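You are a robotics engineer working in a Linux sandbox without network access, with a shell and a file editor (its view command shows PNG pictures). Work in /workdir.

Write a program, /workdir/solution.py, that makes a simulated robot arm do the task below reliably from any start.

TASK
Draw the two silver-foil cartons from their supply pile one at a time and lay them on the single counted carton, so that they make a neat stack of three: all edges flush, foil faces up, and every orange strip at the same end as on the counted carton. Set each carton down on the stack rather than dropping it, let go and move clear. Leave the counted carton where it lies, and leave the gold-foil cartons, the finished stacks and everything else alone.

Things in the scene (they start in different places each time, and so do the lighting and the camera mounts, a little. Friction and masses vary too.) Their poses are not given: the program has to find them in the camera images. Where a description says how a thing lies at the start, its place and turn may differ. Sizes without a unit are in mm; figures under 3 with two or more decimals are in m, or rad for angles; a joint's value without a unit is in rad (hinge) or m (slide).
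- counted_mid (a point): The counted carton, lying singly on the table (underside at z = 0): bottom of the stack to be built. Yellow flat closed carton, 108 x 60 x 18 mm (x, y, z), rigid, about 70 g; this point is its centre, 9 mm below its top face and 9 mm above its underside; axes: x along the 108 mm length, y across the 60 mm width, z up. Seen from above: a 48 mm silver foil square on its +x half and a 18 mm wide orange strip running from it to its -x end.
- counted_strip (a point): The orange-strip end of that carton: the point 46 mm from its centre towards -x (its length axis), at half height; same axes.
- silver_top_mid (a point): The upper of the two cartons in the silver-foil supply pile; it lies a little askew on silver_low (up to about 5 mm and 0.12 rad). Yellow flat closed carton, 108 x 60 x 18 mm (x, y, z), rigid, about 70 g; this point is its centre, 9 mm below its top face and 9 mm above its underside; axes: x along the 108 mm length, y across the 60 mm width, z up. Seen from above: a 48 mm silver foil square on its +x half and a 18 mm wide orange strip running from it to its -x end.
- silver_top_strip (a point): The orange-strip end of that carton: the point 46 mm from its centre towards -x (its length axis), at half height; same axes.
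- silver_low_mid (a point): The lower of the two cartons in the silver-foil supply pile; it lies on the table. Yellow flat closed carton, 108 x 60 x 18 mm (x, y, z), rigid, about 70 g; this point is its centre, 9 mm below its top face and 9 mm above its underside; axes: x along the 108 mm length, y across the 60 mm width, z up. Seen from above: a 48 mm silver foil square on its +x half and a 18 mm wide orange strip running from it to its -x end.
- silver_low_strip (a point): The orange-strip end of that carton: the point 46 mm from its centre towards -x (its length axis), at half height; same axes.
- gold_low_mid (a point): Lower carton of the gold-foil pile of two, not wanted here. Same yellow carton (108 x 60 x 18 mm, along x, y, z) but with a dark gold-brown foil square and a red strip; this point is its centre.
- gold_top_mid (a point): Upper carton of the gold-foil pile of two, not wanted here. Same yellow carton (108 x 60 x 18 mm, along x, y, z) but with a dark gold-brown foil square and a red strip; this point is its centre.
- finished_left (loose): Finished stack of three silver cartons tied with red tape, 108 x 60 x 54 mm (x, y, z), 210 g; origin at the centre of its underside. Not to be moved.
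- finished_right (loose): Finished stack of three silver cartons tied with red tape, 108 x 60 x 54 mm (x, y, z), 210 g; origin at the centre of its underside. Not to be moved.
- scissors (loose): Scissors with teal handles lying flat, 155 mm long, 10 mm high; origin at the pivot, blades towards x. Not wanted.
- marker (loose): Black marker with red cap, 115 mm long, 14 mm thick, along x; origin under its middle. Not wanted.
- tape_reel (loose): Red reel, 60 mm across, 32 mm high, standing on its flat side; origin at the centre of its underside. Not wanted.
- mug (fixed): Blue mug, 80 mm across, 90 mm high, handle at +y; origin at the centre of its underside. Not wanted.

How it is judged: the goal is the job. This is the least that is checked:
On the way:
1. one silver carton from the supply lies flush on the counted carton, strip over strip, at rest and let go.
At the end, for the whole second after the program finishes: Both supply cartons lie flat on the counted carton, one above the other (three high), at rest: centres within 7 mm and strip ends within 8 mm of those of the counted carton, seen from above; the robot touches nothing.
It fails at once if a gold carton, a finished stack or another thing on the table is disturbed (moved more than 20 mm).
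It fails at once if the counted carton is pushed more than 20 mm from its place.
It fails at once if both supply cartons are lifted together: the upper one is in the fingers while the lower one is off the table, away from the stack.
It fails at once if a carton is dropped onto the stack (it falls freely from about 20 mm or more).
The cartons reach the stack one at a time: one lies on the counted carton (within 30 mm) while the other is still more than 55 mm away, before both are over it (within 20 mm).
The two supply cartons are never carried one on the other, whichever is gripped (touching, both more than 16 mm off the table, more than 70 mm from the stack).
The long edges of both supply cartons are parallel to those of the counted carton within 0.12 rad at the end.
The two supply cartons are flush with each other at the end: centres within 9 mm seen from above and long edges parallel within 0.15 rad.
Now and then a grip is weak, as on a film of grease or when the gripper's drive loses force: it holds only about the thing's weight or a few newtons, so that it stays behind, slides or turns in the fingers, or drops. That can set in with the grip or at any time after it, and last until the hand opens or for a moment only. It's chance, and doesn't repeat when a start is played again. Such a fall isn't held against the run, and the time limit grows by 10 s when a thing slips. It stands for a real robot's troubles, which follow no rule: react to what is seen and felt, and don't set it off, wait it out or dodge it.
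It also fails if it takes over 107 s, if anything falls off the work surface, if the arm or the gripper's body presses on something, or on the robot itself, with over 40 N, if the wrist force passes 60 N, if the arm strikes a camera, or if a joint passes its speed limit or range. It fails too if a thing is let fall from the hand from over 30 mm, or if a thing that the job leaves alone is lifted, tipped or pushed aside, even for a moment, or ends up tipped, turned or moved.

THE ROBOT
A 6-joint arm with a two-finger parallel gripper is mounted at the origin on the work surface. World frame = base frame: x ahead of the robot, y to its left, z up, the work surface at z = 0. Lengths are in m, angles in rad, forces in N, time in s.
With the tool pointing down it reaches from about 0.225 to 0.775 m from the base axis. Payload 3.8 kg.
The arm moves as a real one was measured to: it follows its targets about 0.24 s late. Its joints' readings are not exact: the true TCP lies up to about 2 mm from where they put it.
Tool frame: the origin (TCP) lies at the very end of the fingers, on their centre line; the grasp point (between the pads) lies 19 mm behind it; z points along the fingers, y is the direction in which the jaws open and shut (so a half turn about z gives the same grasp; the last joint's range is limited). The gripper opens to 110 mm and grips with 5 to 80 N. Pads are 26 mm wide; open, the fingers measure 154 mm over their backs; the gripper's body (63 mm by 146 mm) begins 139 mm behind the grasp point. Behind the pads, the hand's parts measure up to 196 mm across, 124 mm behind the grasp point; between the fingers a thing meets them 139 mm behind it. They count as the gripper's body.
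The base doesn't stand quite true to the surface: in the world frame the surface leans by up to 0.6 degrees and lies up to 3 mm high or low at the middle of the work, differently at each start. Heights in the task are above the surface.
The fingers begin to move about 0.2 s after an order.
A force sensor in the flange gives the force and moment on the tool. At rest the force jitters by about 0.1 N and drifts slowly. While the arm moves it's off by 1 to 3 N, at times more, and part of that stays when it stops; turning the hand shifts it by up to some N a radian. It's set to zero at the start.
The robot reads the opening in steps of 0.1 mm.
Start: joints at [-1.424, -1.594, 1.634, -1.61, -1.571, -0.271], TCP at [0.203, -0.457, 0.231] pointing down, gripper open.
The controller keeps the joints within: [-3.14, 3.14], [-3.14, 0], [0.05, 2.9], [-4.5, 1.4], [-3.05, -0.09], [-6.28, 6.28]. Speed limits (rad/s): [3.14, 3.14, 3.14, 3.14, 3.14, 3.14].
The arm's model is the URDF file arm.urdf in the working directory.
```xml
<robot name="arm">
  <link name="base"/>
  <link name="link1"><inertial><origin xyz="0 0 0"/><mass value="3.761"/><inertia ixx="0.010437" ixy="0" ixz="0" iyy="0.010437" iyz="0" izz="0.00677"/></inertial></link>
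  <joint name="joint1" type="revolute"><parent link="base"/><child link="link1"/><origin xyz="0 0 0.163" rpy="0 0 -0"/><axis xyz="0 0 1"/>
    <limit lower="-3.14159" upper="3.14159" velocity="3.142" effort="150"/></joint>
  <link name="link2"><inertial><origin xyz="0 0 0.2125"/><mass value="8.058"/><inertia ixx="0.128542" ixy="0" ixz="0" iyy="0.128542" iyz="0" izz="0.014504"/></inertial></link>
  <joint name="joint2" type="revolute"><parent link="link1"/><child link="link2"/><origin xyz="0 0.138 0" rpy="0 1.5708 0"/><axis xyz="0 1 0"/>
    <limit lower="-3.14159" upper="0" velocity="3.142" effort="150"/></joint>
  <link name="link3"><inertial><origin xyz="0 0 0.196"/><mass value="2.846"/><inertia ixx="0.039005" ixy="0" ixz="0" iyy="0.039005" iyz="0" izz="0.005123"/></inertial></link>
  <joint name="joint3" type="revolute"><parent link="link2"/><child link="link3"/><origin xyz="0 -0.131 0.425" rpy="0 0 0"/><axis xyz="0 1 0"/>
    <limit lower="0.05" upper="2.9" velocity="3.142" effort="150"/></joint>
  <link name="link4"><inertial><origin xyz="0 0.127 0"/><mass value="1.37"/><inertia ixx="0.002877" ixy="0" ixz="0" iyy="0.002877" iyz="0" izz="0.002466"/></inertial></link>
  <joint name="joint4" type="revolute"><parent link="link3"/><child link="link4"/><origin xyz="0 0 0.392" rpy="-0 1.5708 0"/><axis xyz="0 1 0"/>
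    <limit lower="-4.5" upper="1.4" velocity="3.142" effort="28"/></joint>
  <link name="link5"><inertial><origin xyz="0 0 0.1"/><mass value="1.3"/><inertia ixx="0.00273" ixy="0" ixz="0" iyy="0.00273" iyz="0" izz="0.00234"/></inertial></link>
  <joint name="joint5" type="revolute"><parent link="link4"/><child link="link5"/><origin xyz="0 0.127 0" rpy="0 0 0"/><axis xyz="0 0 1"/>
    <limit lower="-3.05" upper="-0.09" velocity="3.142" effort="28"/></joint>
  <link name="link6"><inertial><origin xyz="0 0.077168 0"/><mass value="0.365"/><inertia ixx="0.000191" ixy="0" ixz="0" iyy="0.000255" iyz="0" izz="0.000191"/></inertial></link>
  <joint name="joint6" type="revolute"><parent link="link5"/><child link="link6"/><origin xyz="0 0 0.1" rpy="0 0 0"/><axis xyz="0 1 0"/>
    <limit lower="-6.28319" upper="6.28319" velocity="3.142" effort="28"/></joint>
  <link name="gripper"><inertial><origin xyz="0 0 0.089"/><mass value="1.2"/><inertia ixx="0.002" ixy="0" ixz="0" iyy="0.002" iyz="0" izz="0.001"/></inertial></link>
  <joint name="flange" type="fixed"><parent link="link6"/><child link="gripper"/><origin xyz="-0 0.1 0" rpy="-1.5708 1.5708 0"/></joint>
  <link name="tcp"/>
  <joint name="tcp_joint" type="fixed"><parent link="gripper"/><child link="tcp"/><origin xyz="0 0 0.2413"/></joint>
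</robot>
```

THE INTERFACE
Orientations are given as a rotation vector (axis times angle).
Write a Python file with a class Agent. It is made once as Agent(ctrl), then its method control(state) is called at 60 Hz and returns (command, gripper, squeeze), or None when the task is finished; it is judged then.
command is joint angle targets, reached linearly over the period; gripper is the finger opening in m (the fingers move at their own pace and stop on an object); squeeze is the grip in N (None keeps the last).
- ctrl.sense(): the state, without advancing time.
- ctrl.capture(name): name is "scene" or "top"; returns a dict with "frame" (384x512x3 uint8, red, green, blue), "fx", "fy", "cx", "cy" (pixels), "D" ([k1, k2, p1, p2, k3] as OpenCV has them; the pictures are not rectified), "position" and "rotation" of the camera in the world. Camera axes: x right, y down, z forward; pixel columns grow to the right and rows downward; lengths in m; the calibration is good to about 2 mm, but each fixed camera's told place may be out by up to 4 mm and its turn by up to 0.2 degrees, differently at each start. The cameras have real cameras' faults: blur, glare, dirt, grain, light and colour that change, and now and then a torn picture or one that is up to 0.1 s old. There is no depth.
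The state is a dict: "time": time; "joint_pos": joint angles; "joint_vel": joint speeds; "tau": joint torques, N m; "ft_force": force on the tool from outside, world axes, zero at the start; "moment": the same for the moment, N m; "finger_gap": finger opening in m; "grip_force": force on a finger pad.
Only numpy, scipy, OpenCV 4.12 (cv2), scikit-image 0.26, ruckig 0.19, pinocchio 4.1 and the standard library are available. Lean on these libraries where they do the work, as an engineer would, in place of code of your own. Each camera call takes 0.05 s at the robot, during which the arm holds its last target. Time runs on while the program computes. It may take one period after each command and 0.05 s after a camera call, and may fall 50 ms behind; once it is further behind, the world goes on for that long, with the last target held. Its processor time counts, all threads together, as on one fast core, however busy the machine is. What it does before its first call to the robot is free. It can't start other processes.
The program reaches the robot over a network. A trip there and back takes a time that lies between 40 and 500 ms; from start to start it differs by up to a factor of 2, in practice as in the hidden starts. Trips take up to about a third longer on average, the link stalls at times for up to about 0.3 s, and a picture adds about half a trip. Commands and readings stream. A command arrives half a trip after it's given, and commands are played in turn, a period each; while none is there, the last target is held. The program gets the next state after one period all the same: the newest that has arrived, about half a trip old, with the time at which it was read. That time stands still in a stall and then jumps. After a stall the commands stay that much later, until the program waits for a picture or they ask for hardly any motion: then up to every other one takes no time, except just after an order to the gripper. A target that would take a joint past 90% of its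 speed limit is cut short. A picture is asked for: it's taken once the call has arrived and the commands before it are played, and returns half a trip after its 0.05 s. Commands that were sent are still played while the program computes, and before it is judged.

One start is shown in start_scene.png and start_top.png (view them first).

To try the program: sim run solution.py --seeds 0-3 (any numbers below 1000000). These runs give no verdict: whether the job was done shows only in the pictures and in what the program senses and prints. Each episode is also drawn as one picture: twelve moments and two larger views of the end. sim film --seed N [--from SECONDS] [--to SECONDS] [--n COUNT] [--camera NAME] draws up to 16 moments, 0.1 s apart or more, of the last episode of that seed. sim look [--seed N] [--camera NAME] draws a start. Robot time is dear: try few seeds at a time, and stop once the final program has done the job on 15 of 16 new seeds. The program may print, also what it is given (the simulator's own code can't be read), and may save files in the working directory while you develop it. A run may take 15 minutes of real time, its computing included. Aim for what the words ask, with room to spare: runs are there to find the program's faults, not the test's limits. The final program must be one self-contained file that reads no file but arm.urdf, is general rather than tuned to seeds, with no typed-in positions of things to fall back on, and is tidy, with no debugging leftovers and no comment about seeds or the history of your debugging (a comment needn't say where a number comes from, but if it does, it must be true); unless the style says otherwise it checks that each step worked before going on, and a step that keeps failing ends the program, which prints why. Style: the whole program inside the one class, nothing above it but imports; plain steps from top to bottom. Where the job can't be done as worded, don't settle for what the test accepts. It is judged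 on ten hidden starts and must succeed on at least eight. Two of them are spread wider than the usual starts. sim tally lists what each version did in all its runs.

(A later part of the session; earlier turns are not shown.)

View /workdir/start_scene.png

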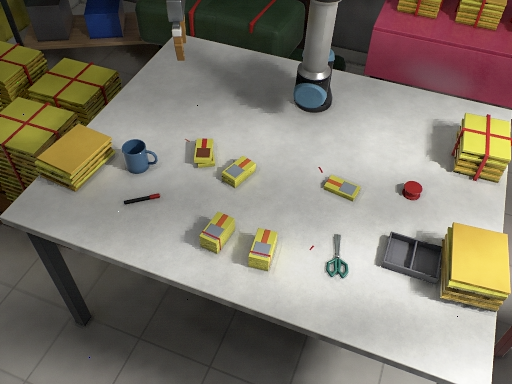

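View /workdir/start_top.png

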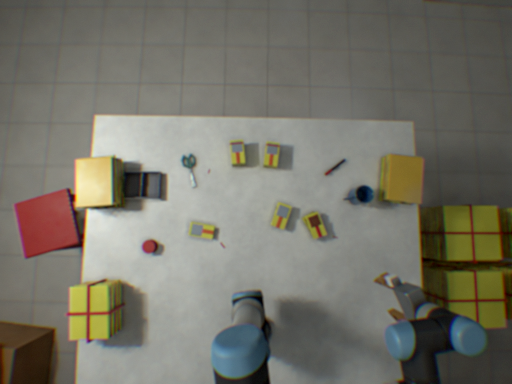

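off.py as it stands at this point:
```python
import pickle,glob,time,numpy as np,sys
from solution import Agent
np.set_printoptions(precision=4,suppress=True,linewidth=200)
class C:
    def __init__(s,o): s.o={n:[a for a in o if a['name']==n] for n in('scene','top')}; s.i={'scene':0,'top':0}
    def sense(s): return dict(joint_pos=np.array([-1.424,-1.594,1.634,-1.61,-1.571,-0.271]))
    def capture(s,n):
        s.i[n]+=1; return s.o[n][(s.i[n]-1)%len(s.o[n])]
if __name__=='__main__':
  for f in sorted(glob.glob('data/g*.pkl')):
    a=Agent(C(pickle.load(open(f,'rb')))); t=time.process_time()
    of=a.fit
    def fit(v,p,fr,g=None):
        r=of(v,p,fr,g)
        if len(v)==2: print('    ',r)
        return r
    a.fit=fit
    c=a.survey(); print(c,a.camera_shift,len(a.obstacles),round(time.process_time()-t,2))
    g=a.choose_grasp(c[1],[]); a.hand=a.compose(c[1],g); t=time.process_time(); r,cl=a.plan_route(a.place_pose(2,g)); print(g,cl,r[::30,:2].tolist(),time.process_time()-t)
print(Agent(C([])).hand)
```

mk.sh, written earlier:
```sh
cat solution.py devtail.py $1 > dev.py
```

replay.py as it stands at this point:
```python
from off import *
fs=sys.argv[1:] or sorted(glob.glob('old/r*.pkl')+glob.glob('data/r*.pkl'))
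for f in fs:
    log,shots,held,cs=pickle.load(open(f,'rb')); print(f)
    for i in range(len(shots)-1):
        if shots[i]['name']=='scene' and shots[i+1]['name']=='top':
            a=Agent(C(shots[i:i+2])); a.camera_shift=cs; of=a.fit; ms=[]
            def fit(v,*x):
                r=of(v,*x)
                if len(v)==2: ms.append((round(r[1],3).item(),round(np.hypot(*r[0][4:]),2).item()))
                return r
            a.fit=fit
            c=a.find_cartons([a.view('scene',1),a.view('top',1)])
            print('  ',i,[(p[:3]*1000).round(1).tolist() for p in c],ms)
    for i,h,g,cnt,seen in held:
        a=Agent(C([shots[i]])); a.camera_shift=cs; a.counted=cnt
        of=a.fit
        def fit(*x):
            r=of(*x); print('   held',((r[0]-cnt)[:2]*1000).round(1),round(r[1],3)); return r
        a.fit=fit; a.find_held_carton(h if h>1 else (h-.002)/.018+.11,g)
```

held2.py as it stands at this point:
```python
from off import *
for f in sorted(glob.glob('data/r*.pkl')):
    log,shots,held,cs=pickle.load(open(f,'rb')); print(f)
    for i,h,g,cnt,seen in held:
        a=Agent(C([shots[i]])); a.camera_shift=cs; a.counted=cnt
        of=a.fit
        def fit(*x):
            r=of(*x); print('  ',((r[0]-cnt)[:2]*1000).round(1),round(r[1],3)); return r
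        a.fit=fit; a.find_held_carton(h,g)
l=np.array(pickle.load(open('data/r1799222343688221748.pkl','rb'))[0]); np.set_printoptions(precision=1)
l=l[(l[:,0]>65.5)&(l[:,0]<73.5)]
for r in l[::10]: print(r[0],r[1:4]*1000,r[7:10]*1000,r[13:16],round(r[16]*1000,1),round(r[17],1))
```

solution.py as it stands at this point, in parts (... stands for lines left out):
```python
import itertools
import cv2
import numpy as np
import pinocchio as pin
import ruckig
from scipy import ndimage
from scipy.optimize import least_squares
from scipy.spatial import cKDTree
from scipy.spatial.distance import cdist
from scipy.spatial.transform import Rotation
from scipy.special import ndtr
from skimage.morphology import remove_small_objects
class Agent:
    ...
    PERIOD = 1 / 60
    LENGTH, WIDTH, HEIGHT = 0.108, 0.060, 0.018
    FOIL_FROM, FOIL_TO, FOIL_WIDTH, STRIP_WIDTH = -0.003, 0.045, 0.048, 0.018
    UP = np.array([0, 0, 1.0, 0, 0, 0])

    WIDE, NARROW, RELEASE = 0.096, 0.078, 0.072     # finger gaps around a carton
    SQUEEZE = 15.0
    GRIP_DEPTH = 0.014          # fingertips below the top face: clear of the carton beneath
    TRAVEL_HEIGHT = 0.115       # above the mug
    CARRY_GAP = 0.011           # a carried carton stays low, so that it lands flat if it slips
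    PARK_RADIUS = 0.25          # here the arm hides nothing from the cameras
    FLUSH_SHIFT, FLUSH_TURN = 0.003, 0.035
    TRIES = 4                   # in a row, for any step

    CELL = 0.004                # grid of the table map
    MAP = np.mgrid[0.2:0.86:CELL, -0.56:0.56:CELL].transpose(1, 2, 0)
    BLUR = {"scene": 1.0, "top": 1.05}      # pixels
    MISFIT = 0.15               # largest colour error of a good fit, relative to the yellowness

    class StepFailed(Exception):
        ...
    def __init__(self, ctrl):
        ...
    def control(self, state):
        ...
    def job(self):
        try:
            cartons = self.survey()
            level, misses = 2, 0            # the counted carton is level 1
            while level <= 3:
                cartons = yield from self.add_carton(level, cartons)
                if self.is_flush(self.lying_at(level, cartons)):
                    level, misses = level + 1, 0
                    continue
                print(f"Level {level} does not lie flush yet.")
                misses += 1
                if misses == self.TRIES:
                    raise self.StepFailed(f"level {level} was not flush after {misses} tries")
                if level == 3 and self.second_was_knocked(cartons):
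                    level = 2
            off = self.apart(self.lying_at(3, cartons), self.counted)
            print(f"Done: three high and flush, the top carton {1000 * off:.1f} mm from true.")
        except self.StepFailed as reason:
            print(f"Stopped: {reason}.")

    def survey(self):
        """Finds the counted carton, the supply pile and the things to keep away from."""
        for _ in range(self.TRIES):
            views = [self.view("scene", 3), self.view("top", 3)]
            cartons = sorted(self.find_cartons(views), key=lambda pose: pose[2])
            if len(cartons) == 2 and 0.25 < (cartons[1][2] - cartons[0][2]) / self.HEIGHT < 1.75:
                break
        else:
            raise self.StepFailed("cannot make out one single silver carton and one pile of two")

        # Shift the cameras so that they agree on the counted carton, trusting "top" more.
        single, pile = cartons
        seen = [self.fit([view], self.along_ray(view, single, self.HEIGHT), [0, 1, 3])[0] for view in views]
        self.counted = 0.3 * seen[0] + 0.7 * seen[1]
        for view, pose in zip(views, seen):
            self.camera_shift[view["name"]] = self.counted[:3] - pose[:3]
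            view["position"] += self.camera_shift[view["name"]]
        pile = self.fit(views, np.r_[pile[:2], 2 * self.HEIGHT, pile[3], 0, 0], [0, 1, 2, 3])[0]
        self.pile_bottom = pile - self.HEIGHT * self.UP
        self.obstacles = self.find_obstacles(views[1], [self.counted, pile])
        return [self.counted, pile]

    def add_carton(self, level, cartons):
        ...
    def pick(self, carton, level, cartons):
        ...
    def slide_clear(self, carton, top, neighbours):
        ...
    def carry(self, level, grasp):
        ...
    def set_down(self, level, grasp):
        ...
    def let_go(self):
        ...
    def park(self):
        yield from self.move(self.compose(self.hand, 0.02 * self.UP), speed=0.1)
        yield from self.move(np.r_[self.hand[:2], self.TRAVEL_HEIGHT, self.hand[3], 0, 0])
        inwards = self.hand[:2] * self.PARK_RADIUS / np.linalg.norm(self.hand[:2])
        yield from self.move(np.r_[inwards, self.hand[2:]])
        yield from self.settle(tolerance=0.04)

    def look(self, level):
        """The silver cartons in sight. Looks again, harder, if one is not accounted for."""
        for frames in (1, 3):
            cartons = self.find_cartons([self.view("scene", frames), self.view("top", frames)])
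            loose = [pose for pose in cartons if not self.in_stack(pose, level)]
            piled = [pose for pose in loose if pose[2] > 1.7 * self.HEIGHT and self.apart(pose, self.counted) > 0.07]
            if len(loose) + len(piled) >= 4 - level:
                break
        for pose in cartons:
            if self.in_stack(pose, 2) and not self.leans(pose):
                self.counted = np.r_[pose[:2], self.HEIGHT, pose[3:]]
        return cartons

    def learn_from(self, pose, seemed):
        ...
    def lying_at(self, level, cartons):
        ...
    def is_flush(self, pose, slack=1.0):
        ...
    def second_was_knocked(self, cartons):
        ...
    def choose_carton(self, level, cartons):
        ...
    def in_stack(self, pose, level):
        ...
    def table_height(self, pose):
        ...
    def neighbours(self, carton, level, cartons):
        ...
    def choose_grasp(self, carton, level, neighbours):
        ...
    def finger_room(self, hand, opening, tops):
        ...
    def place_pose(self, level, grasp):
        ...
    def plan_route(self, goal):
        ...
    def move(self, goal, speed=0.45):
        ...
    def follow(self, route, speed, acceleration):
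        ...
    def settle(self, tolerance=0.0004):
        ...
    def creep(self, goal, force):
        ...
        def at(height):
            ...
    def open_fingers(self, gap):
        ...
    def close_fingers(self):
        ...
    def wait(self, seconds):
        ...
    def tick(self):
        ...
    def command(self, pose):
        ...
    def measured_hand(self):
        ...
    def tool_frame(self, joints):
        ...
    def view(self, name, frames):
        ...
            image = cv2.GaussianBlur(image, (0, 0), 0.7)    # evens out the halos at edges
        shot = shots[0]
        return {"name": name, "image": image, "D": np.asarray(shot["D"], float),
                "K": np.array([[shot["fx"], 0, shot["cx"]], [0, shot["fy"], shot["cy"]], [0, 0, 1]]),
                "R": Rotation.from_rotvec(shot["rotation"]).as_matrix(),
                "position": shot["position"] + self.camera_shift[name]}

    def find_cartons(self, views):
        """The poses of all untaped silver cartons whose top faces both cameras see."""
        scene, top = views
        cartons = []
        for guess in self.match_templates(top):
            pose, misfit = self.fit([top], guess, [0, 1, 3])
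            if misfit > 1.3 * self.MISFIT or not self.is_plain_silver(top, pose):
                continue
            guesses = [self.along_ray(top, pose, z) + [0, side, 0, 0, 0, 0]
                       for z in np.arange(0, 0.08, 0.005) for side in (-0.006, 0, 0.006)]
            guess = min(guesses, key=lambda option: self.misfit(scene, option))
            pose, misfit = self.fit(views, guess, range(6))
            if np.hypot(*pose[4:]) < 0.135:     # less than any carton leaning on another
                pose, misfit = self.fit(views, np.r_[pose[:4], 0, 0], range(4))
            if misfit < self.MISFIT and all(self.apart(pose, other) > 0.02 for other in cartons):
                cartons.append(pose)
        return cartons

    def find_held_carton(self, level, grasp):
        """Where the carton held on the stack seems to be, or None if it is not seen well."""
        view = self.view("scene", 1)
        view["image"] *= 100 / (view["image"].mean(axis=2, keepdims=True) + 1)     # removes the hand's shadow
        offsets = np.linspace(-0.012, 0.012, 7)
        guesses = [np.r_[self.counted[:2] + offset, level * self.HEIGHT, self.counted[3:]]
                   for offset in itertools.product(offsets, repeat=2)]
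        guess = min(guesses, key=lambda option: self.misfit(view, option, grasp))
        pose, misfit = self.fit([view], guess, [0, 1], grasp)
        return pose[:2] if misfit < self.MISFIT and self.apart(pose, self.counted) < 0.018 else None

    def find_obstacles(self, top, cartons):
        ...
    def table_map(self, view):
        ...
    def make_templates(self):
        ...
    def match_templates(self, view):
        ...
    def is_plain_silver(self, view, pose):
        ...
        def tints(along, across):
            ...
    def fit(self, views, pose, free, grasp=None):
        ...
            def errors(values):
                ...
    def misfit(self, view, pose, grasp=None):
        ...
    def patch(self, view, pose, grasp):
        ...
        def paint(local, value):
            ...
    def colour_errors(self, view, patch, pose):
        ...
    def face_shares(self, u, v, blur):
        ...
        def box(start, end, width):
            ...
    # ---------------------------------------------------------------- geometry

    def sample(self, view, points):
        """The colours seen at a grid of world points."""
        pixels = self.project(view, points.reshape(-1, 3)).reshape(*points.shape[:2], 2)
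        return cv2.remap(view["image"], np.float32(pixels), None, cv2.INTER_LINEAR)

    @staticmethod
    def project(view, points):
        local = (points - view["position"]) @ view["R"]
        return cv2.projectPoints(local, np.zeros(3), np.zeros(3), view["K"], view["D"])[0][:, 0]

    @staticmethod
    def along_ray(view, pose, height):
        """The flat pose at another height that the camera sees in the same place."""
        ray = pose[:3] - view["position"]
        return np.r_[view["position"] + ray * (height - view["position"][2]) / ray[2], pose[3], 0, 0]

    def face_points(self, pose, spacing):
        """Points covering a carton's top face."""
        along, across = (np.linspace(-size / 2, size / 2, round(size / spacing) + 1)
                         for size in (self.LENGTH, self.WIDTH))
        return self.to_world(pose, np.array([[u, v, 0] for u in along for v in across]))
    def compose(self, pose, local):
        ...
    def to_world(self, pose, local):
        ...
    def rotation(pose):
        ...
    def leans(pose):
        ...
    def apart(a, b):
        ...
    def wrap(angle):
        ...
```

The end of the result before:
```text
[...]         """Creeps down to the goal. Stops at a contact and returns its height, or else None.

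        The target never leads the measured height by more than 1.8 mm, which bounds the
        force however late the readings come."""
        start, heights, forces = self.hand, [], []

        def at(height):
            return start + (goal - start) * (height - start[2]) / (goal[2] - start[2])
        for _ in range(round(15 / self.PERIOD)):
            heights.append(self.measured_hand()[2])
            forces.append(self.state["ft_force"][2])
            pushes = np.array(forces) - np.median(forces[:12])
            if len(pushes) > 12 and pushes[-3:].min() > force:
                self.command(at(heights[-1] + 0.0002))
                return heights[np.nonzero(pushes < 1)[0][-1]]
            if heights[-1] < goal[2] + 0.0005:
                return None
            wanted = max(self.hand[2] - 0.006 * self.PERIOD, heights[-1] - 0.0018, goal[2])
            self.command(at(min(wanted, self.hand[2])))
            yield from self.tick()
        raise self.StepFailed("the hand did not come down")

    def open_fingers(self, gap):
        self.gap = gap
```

```bash
cd /workdir; python - <<'E'
s=open('solution.py').read()
def rep(a,b):
    global s
    assert s.count(a)==1,a
    s=s.replace(a,b)
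rep('    PARK_RADIUS = 0.25          # here the arm','    PARK = (0.24, 0.0)          # with the hand here, the arm')
rep('''        inwards = self.hand[:2] * self.PARK_RADIUS / np.linalg.norm(self.hand[:2])
        yield from self.move(np.r_[inwards, self.hand[2:]])
''','''        yield from self.move(np.r_[self.PARK, self.hand[2:]])
''')
rep('TRIES = 4                   # in a row, for any step','TRIES = 4                   # for the survey and for each level')
rep('''level, misses = 2, 0            # the counted''','''level, misses = 2, {2: 0, 3: 0}     # the counted''')
rep('level, misses = level + 1, 0','level += 1')
rep('''                misses += 1
                if misses == self.TRIES:''','''                misses[level] += 1
                if misses[level] == self.TRIES:''')
rep('after {misses} tries','after {self.TRIES} tries')
rep('''the top carton {1000 * off:.1f} mm from true.''','''top carton {1000 * off:.1f} mm off the counted one.''')
rep('''        for _ in range(self.TRIES):
            views = [self.view("scene", 3), self.view("top", 3)]
''','''        for attempt in range(self.TRIES):
            scene, top = self.view("scene", 3), self.view("top", 3)
            views = [self.unshaded(scene), self.unshaded(top)] if attempt % 2 else [scene, top]
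''')
rep('''            view["position"] += self.camera_shift[view["name"]]
''','''        views = [dict(view, position=view["position"] + self.camera_shift[view["name"]]) for view in views]
''')
rep('self.find_obstacles(views[1], [self.counted, pile])','self.find_obstacles(dict(top, position=views[1]["position"]), [self.counted, pile])')
rep('''        for frames in (1, 3):
            cartons = self.find_cartons([self.view("scene", frames), self.view("top", frames)])
''','''        for frames in (1, 3):
            views = [self.view("scene", frames), self.view("top", frames)]
            cartons = self.find_cartons(views if frames == 1 else [self.unshaded(view) for view in views])
''')
rep('''        view = self.view("scene", 1)
        view["image"] *= 100 / (view["image"].mean(axis=2, keepdims=True) + 1)     # removes the hand's shadow
''','''        view = self.unshaded(self.view("scene", 1))
''')
rep('''    def find_cartons(''','''    @staticmethod
    def unshaded(view):
        """The view with every pixel made equally bright, which removes the arm's shadow."""
        return dict(view, image=100 * view["image"] / (view["image"].mean(axis=2, keepdims=True) + 1))

    def find_cartons(''')
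rep("# with the hand here, the arm hides nothing from the cameras","# with the hand here, the arm is clear of the cameras' view of the work")
open('solution.py','w').write(s)
E
cat > uns.py <<'E'
from off import *
D=[];n=0
for f in sorted(glob.glob('old/r*.pkl')+glob.glob('data/r*.pkl')):
    log,shots,held,cs=pickle.load(open(f,'rb'))
    for i in range(len(shots)-1):
        if shots[i]['name']=='scene' and shots[i+1]['name']=='top':
            a=Agent(C(shots[i:i+2])); a.camera_shift=cs; v=[a.view('scene',1),a.view('top',1)]
            c=a.find_cartons(v); u=a.find_cartons([a.unshaded(x) for x in v]); n+=1
            if len(c)!=len(u): print(f,i,c,u); continue
            for p in c: d=min(u,key=lambda q:a.apart(p,q))-p; d[3]=a.wrap(d[3]); D.append(d*1000)
D=np.array(D); print(n,D.mean(0),D.std(0),abs(D).max(0))
E
OMP_NUM_THREADS=1 python uns.py
```

```text
[ 0.2029 -0.4568  0.2308  1.9886 -0.0008 -0.    ]
old/r1799222931200218840.pkl 6 [array([0.474 , 0.1856, 0.0179, 5.1404, 0.    , 0.    ]), array([ 0.553 , -0.0651,  0.0304, -0.1092, -0.1939,  0.0579])] [array([0.4739, 0.1859, 0.0179, 5.1381, 0.    , 0.    ]), array([ 0.5531, -0.0643,  0.031 , -0.101 , -0.2092,  0.0551]), array([ 0.639 , -0.0561,  0.0211,  0.166 ,  0.    ,  0.    ])]
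old/r1799222931200218840.pkl 10 [array([0.474 , 0.1856, 0.0179, 5.1398, 0.    , 0.    ]), array([ 0.553 , -0.0651,  0.0304, -0.1087, -0.1958,  0.0602])] [array([0.4739, 0.1859, 0.0179, 5.1384, 0.    , 0.    ]), array([ 0.5531, -0.0643,  0.0311, -0.1005, -0.2105,  0.0546]), array([ 0.639 , -0.0561,  0.0211,  0.1662,  0.    ,  0.    ])]
103 [ 0.1656  0.3817  0.0544 -1.4263  0.      0.    ] [0.4345 0.3954 0.3472 4.7435 0.     0.    ] [ 1.3813  1.6631  1.5251 16.081   0.      0.    ]
```

```bash
cd /workdir; python - <<'E'
s=open('solution.py').read()
def rep(a,b):
    global s
    assert s.count(a)==1,a
    s=s.replace(a,b)
rep('''        views = [dict(view, position=view["position"] + self.camera_shift[view["name"]]) for view in views]
''','''            view["position"] += self.camera_shift[view["name"]]
''')
rep('dict(top, position=views[1]["position"])','top')
open('solution.py','w').write(s)
E
sim run solution.py --seeds 200-207
```

```text
seed 200: ran (49.43 s, 1.85 s of it while the program computed)
  peaks (forces smoothed over 0.04 s; joint_speed as a share of its limit): {'wrist_N': 10.23, 'joint_speed': 0.4}
  printed:
    Done: three high and flush, top carton 0.5 mm off the counted one.
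seed 201: ran (42.13 s, 1.75 s of it while the program computed)
  peaks (forces smoothed over 0.04 s; joint_speed as a share of its limit): {'wrist_N': 10.79, 'joint_speed': 0.42}
  printed:
    Done: three high and flush, top carton 0.1 mm off the counted one.
seed 202: ran (46.44 s, 1.79 s of it while the program computed)
  peaks (forces smoothed over 0.04 s; joint_speed as a share of its limit): {'wrist_N': 12.41, 'joint_speed': 0.57}
  printed:
    Done: three high and flush, top carton 0.3 mm off the counted one.
seed 203: ran (47.33 s, 1.83 s of it while the program computed)
  peaks (forces smoothed over 0.04 s; joint_speed as a share of its limit): {'wrist_N': 12.13, 'joint_speed': 0.51}
  printed:
    Done: three high and flush, top carton 1.1 mm off the counted one.
seed 204: ran (47.86 s, 1.71 s of it while the program computed)
  peaks (forces smoothed over 0.04 s; joint_speed as a share of its limit): {'wrist_N': 11.93, 'joint_speed': 0.41}
  printed:
    Done: three high and flush, top carton 0.7 mm off the counted one.
seed 205: ran (45.43 s, 1.77 s of it while the program computed)
  peaks (forces smoothed over 0.04 s; joint_speed as a share of its limit): {'wrist_N': 16.12, 'joint_speed': 0.52}
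  printed:
    Done: three high and flush, top carton 0.3 mm off the counted one.
seed 206: ran (51.82 s, 1.79 s of it while the program computed)
  peaks (forces smoothed over 0.04 s; joint_speed as a share of its limit): {'wrist_N': 10.0, 'joint_speed': 0.71}
  printed:
    Done: three high and flush, top carton 0.5 mm off the counted one.
seed 207: ran (52.35 s, 2.38 s of it while the program computed)
  peaks (forces smoothed over 0.04 s; joint_speed as a share of its limit): {'wrist_N': 10.23, 'joint_speed': 0.49}
  printed:
    Level 2: the carton slipped out of the fingers.
    Level 2 does not lie flush yet.
    Done: three high and flush, top carton 0.4 mm off the counted one.
seed 200 drawn, picture: /workdir/pics/film_64_200.png
seed 201 drawn, picture: /workdir/pics/film_64_201.png
seed 202 drawn, picture: /workdir/pics/film_64_202.png
seed 203 drawn, picture: /workdir/pics/film_64_203.png
seed 204 drawn, picture: /workdir/pics/film_64_204.png
seed 205 drawn, picture: /workdir/pics/film_64_205.png
seed 206 drawn, picture: /workdir/pics/film_64_206.png
seed 207 drawn, picture: /workdir/pics/film_64_207.png
8 run
```

```bash
cd /workdir; sim run solution.py --seeds 208-215
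```

View /workdir/pics/film_64_207.png

```text
seed 208: ran (46.56 s, 1.75 s of it while the program computed)
  peaks (forces smoothed over 0.04 s; joint_speed as a share of its limit): {'wrist_N': 8.84, 'joint_speed': 0.48}
  printed:
    Done: three high and flush, top carton 0.4 mm off the counted one.
seed 209: ran (43.58 s, 1.62 s of it while the program computed)
  peaks (forces smoothed over 0.04 s; joint_speed as a share of its limit): {'wrist_N': 11.96, 'joint_speed': 0.38}
  printed:
    Done: three high and flush, top carton 0.8 mm off the counted one.
seed 210: ran (52.44 s, 1.88 s of it while the program computed)
  peaks (forces smoothed over 0.04 s; joint_speed as a share of its limit): {'wrist_N': 13.0, 'joint_speed': 0.42}
  printed:
    Done: three high and flush, top carton 0.5 mm off the counted one.
seed 211: ran (54.94 s, 1.73 s of it while the program computed)
  peaks (forces smoothed over 0.04 s; joint_speed as a share of its limit): {'wrist_N': 11.84, 'joint_speed': 0.49}
  printed:
    Done: three high and flush, top carton 0.6 mm off the counted one.
seed 212: ran (42.9 s, 1.68 s of it while the program computed)
  peaks (forces smoothed over 0.04 s; joint_speed as a share of its limit): {'wrist_N': 10.53, 'joint_speed': 0.52}
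  printed:
    Done: three high and flush, top carton 0.4 mm off the counted one.
seed 213: ran (52.73 s, 1.72 s of it while the program computed)
  peaks (forces smoothed over 0.04 s; joint_speed as a share of its limit): {'wrist_N': 12.29, 'joint_speed': 0.39}
  printed:
    Done: three high and flush, top carton 0.8 mm off the counted one.
seed 214: ran (43.23 s, 1.88 s of it while the program computed)
  peaks (forces smoothed over 0.04 s; joint_speed as a share of its limit): {'wrist_N': 13.46, 'joint_speed': 0.4}
  printed:
    Done: three high and flush, top carton 0.7 mm off the counted one.
seed 215: ran (53.56 s, 1.65 s of it while the program computed)
  peaks (forces smoothed over 0.04 s; joint_speed as a share of its limit): {'wrist_N': 10.43, 'joint_speed': 0.43}
  printed:
    Done: three high and flush, top carton 1.4 mm off the counted one.
seed 208 drawn, picture: /workdir/pics/film_72_208.png
seed 209 drawn, picture: /workdir/pics/film_72_209.png
seed 210 drawn, picture: /workdir/pics/film_72_210.png
seed 211 drawn, picture: /workdir/pics/film_72_211.png
seed 212 drawn, picture: /workdir/pics/film_72_212.png
seed 213 drawn, picture: /workdir/pics/film_72_213.png
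seed 214 drawn, picture: /workdir/pics/film_72_214.png
seed 215 drawn, picture: /workdir/pics/film_72_215.png
8 run
```

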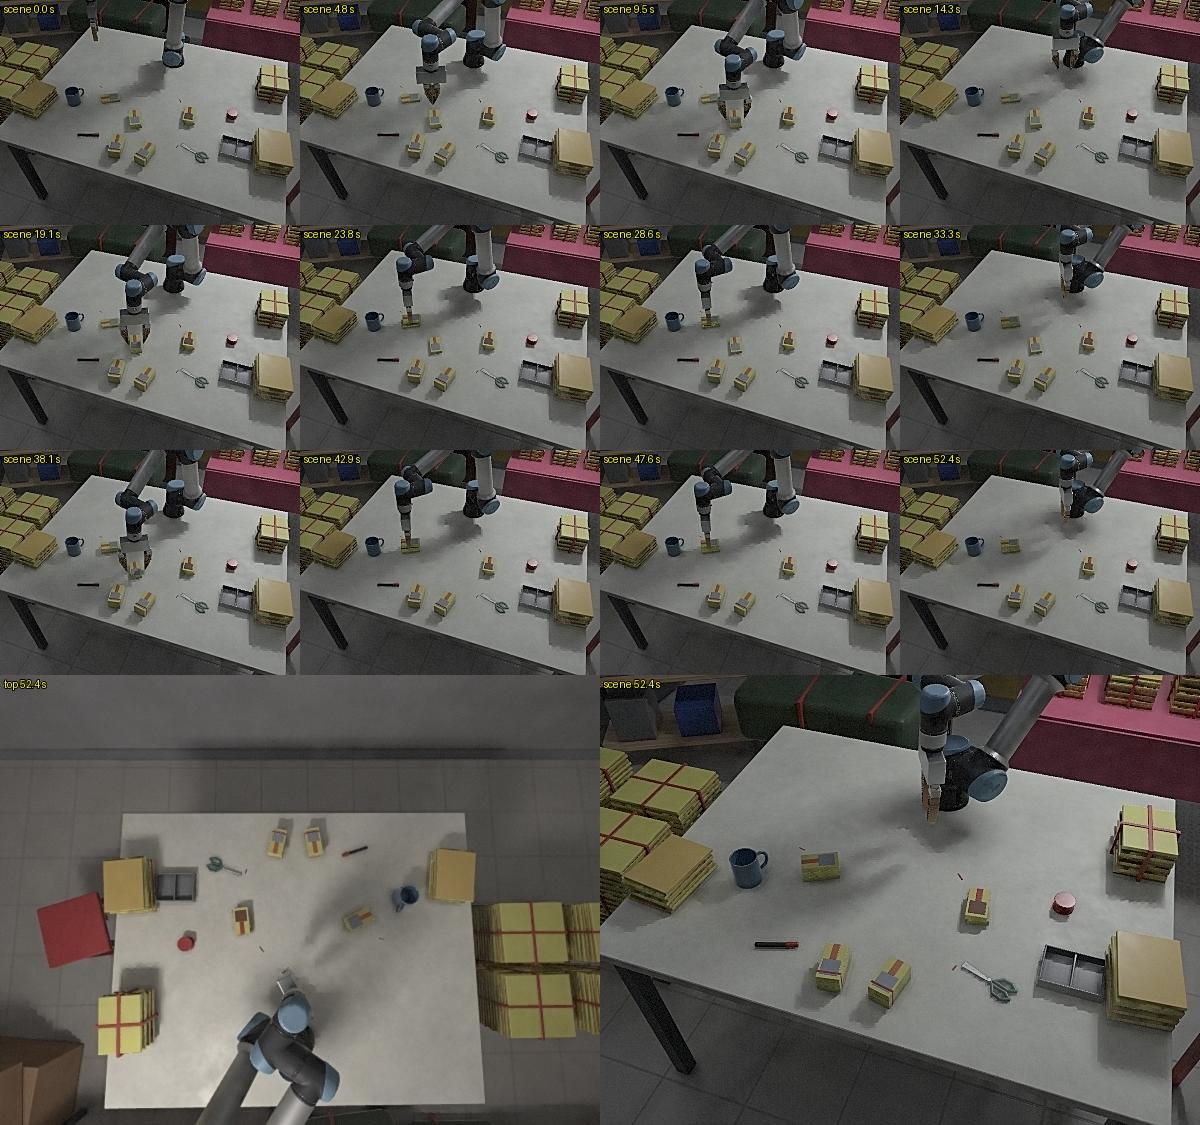

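```bash
cd /workdir; python - <<'E'
import cv2,glob,numpy as np
T=[]
for f in sorted(glob.glob('pics/film_*_2[01][0-9].png'),key=lambda f:f[-7:]):
    im=cv2.imread(f); a=cv2.resize(im[0:225,0:300],(600,450),interpolation=cv2.INTER_CUBIC); b=im[675:1125,600:1200]
    t=np.vstack([a[150:345,110:510],b[150:345,110:510]]); cv2.putText(t,f[-7:-4],(3,14),0,.5,(0,0,255),2); T.append(cv2.copyMakeBorder(t,2,2,2,2,0))
cv2.imwrite('m1.png',np.vstack([np.hstack(T[i:i+4]) for i in range(0,16,4)]))
E
sim tally solution.py; sed -n '400,$p' solution.py | grep -n '#'; awk 'length>120' solution.py
```

View /workdir/m1.png

```text
version 1, grab.py: 6 runs, on seeds 0-5; peak wrist force 0 N, highest fall 0 mm, largest shift of a thing to be left alone 0 mm
version 2, touch.py: 1 runs, on seeds 1; peak wrist force 28 N, highest fall 0 mm, largest shift of a thing to be left alone 0 mm
version 3, dev.py: 3 runs, on seeds 0-2; peak wrist force 13 N, highest fall 0 mm, largest shift of a thing to be left alone 13 mm
version 4, dev.py: 4 runs, on seeds 2-5; peak wrist force 12 N, highest fall 0 mm, largest shift of a thing to be left alone 0 mm
version 5, dev_A.py: 1 runs, on seeds 20; peak wrist force 12 N, highest fall 2 mm, largest shift of a thing to be left alone 0 mm
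version 6, dev_B.py: 1 runs, on seeds 21; peak wrist force 13 N, highest fall 6 mm, largest shift of a thing to be left alone 0 mm
version 7, dev_C.py: 1 runs, on seeds 22; peak wrist force 16 N, highest fall 6 mm, largest shift of a thing to be left alone 0 mm
version 8, dev_D.py: 1 runs, on seeds 23; peak wrist force 10 N, highest fall 2 mm, largest shift of a thing to be left alone 0 mm
version 9, dev_survey.py: 32 runs, on seeds 100-131; peak wrist force 0 N, highest fall 0 mm, largest shift of a thing to be left alone 0 mm
version 10, dev.py: 6 runs, on seeds 102-103,109,117,120-121; peak wrist force 15 N, highest fall 0 mm, largest shift of a thing to be left alone 0 mm
version 11, solution.py as it stands: 16 runs, on seeds 200-215; peak wrist force 16 N, highest fall 0 mm, largest shift of a thing to be left alone 0 mm
54:    # ---------------------------------------------------------------- seeing
61:            image = cv2.GaussianBlur(image, (0, 0), 0.7)    # evens out the halos at edges
85:            if np.hypot(*pose[4:]) < 0.135:     # less than any carton leaning on another
220:    # ---------------------------------------------------------------- geometry
```

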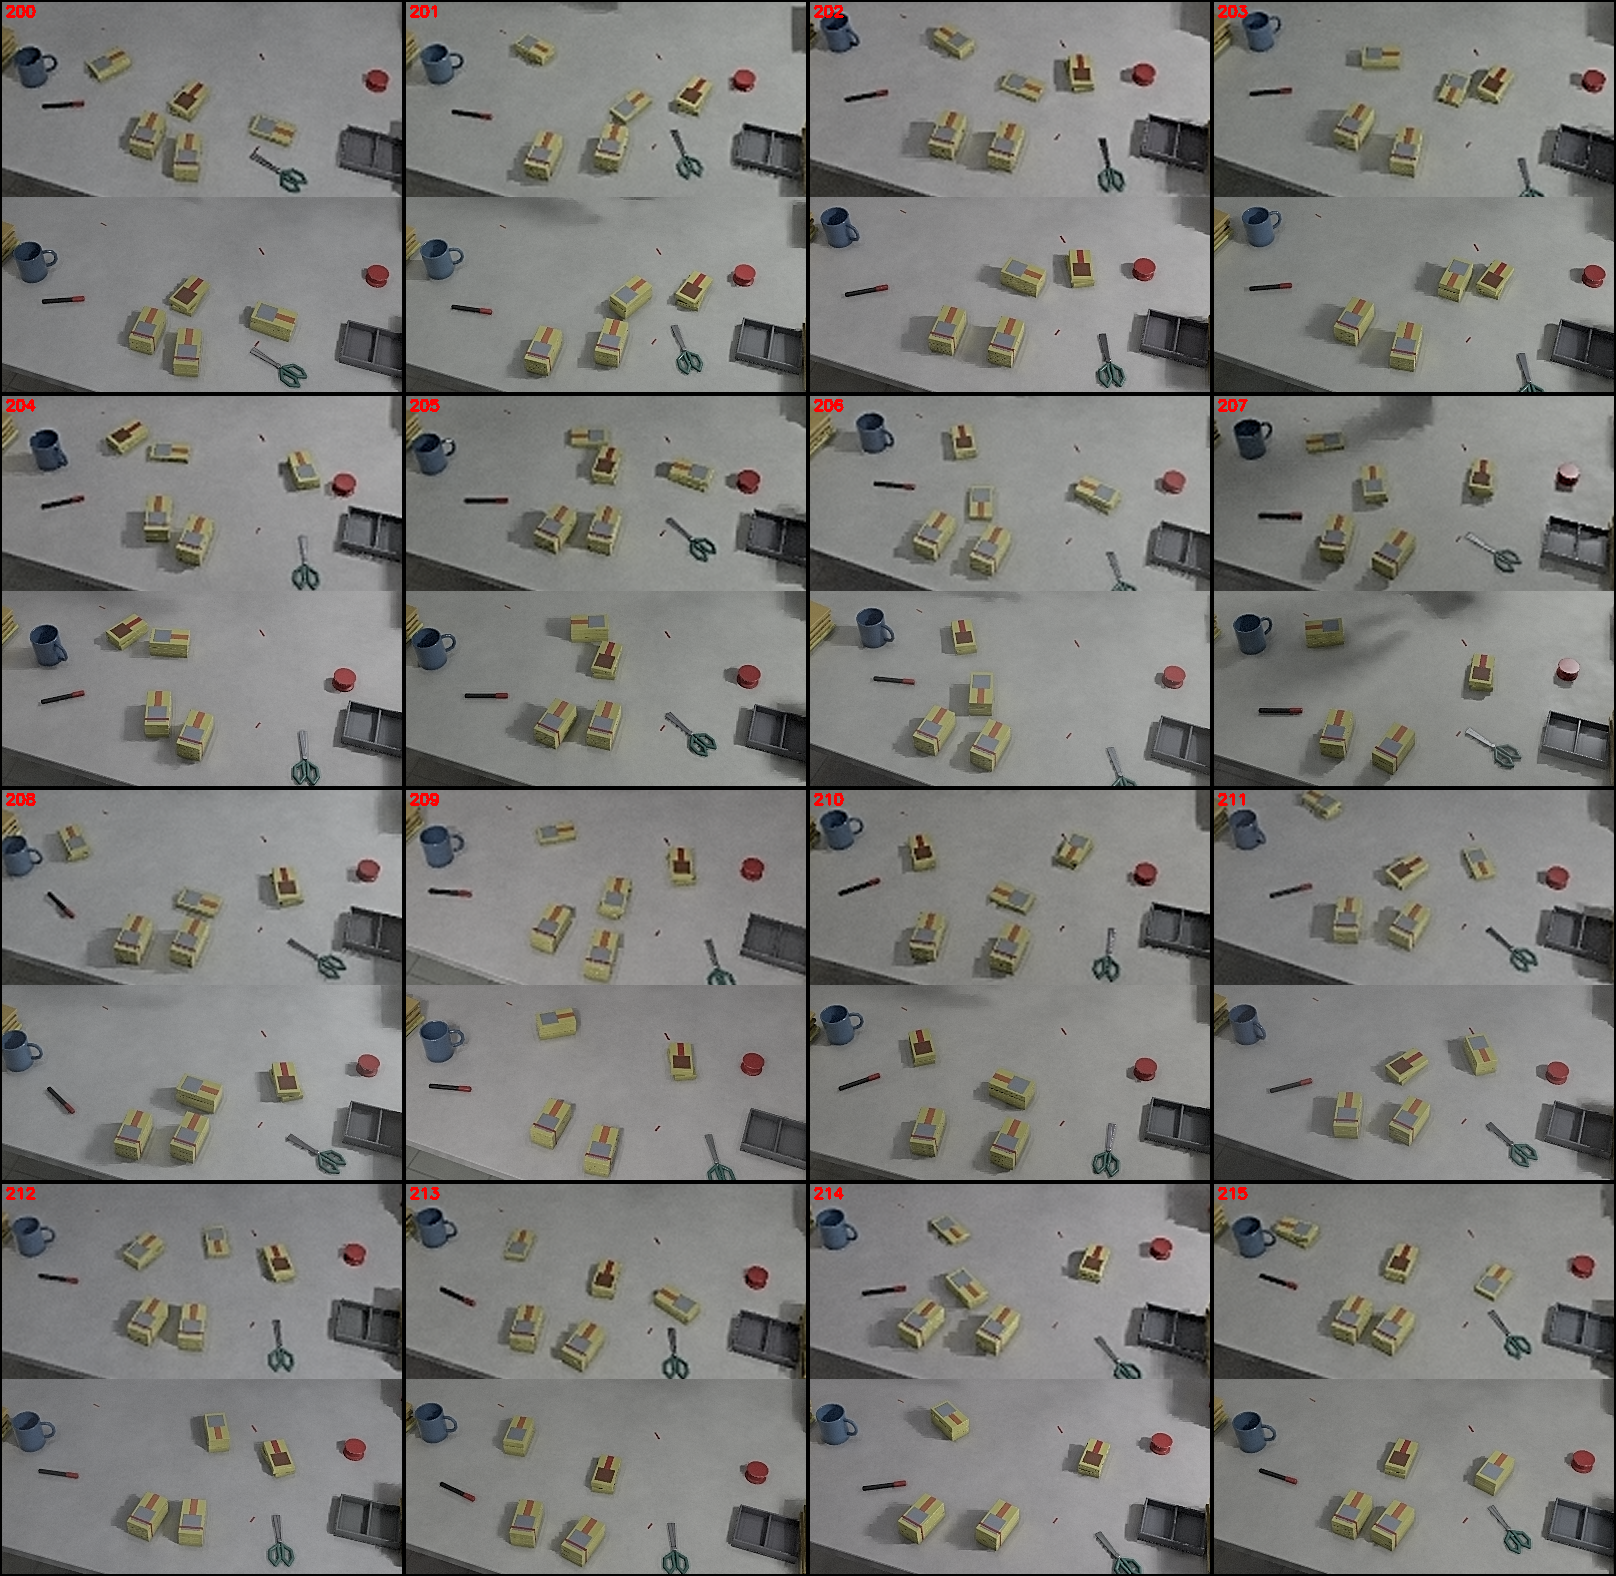

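```bash
cd /workdir; rm -rf data old __pycache__ dev*.py inj.py per*.py held*.py marg.py uns.py off.py replay.py grab.py touch.py mk.sh out_?.txt m?.png z_*.png; ls; sim tally solution.py | tail -1
```

```text
arm.urdf
pics
solution.py
start_scene.png
start_top.png
version 11, solution.py as it stands: 16 runs, on seeds 200-215; peak wrist force 16 N, highest fall 0 mm, largest shift of a thing to be left alone 0 mm
```

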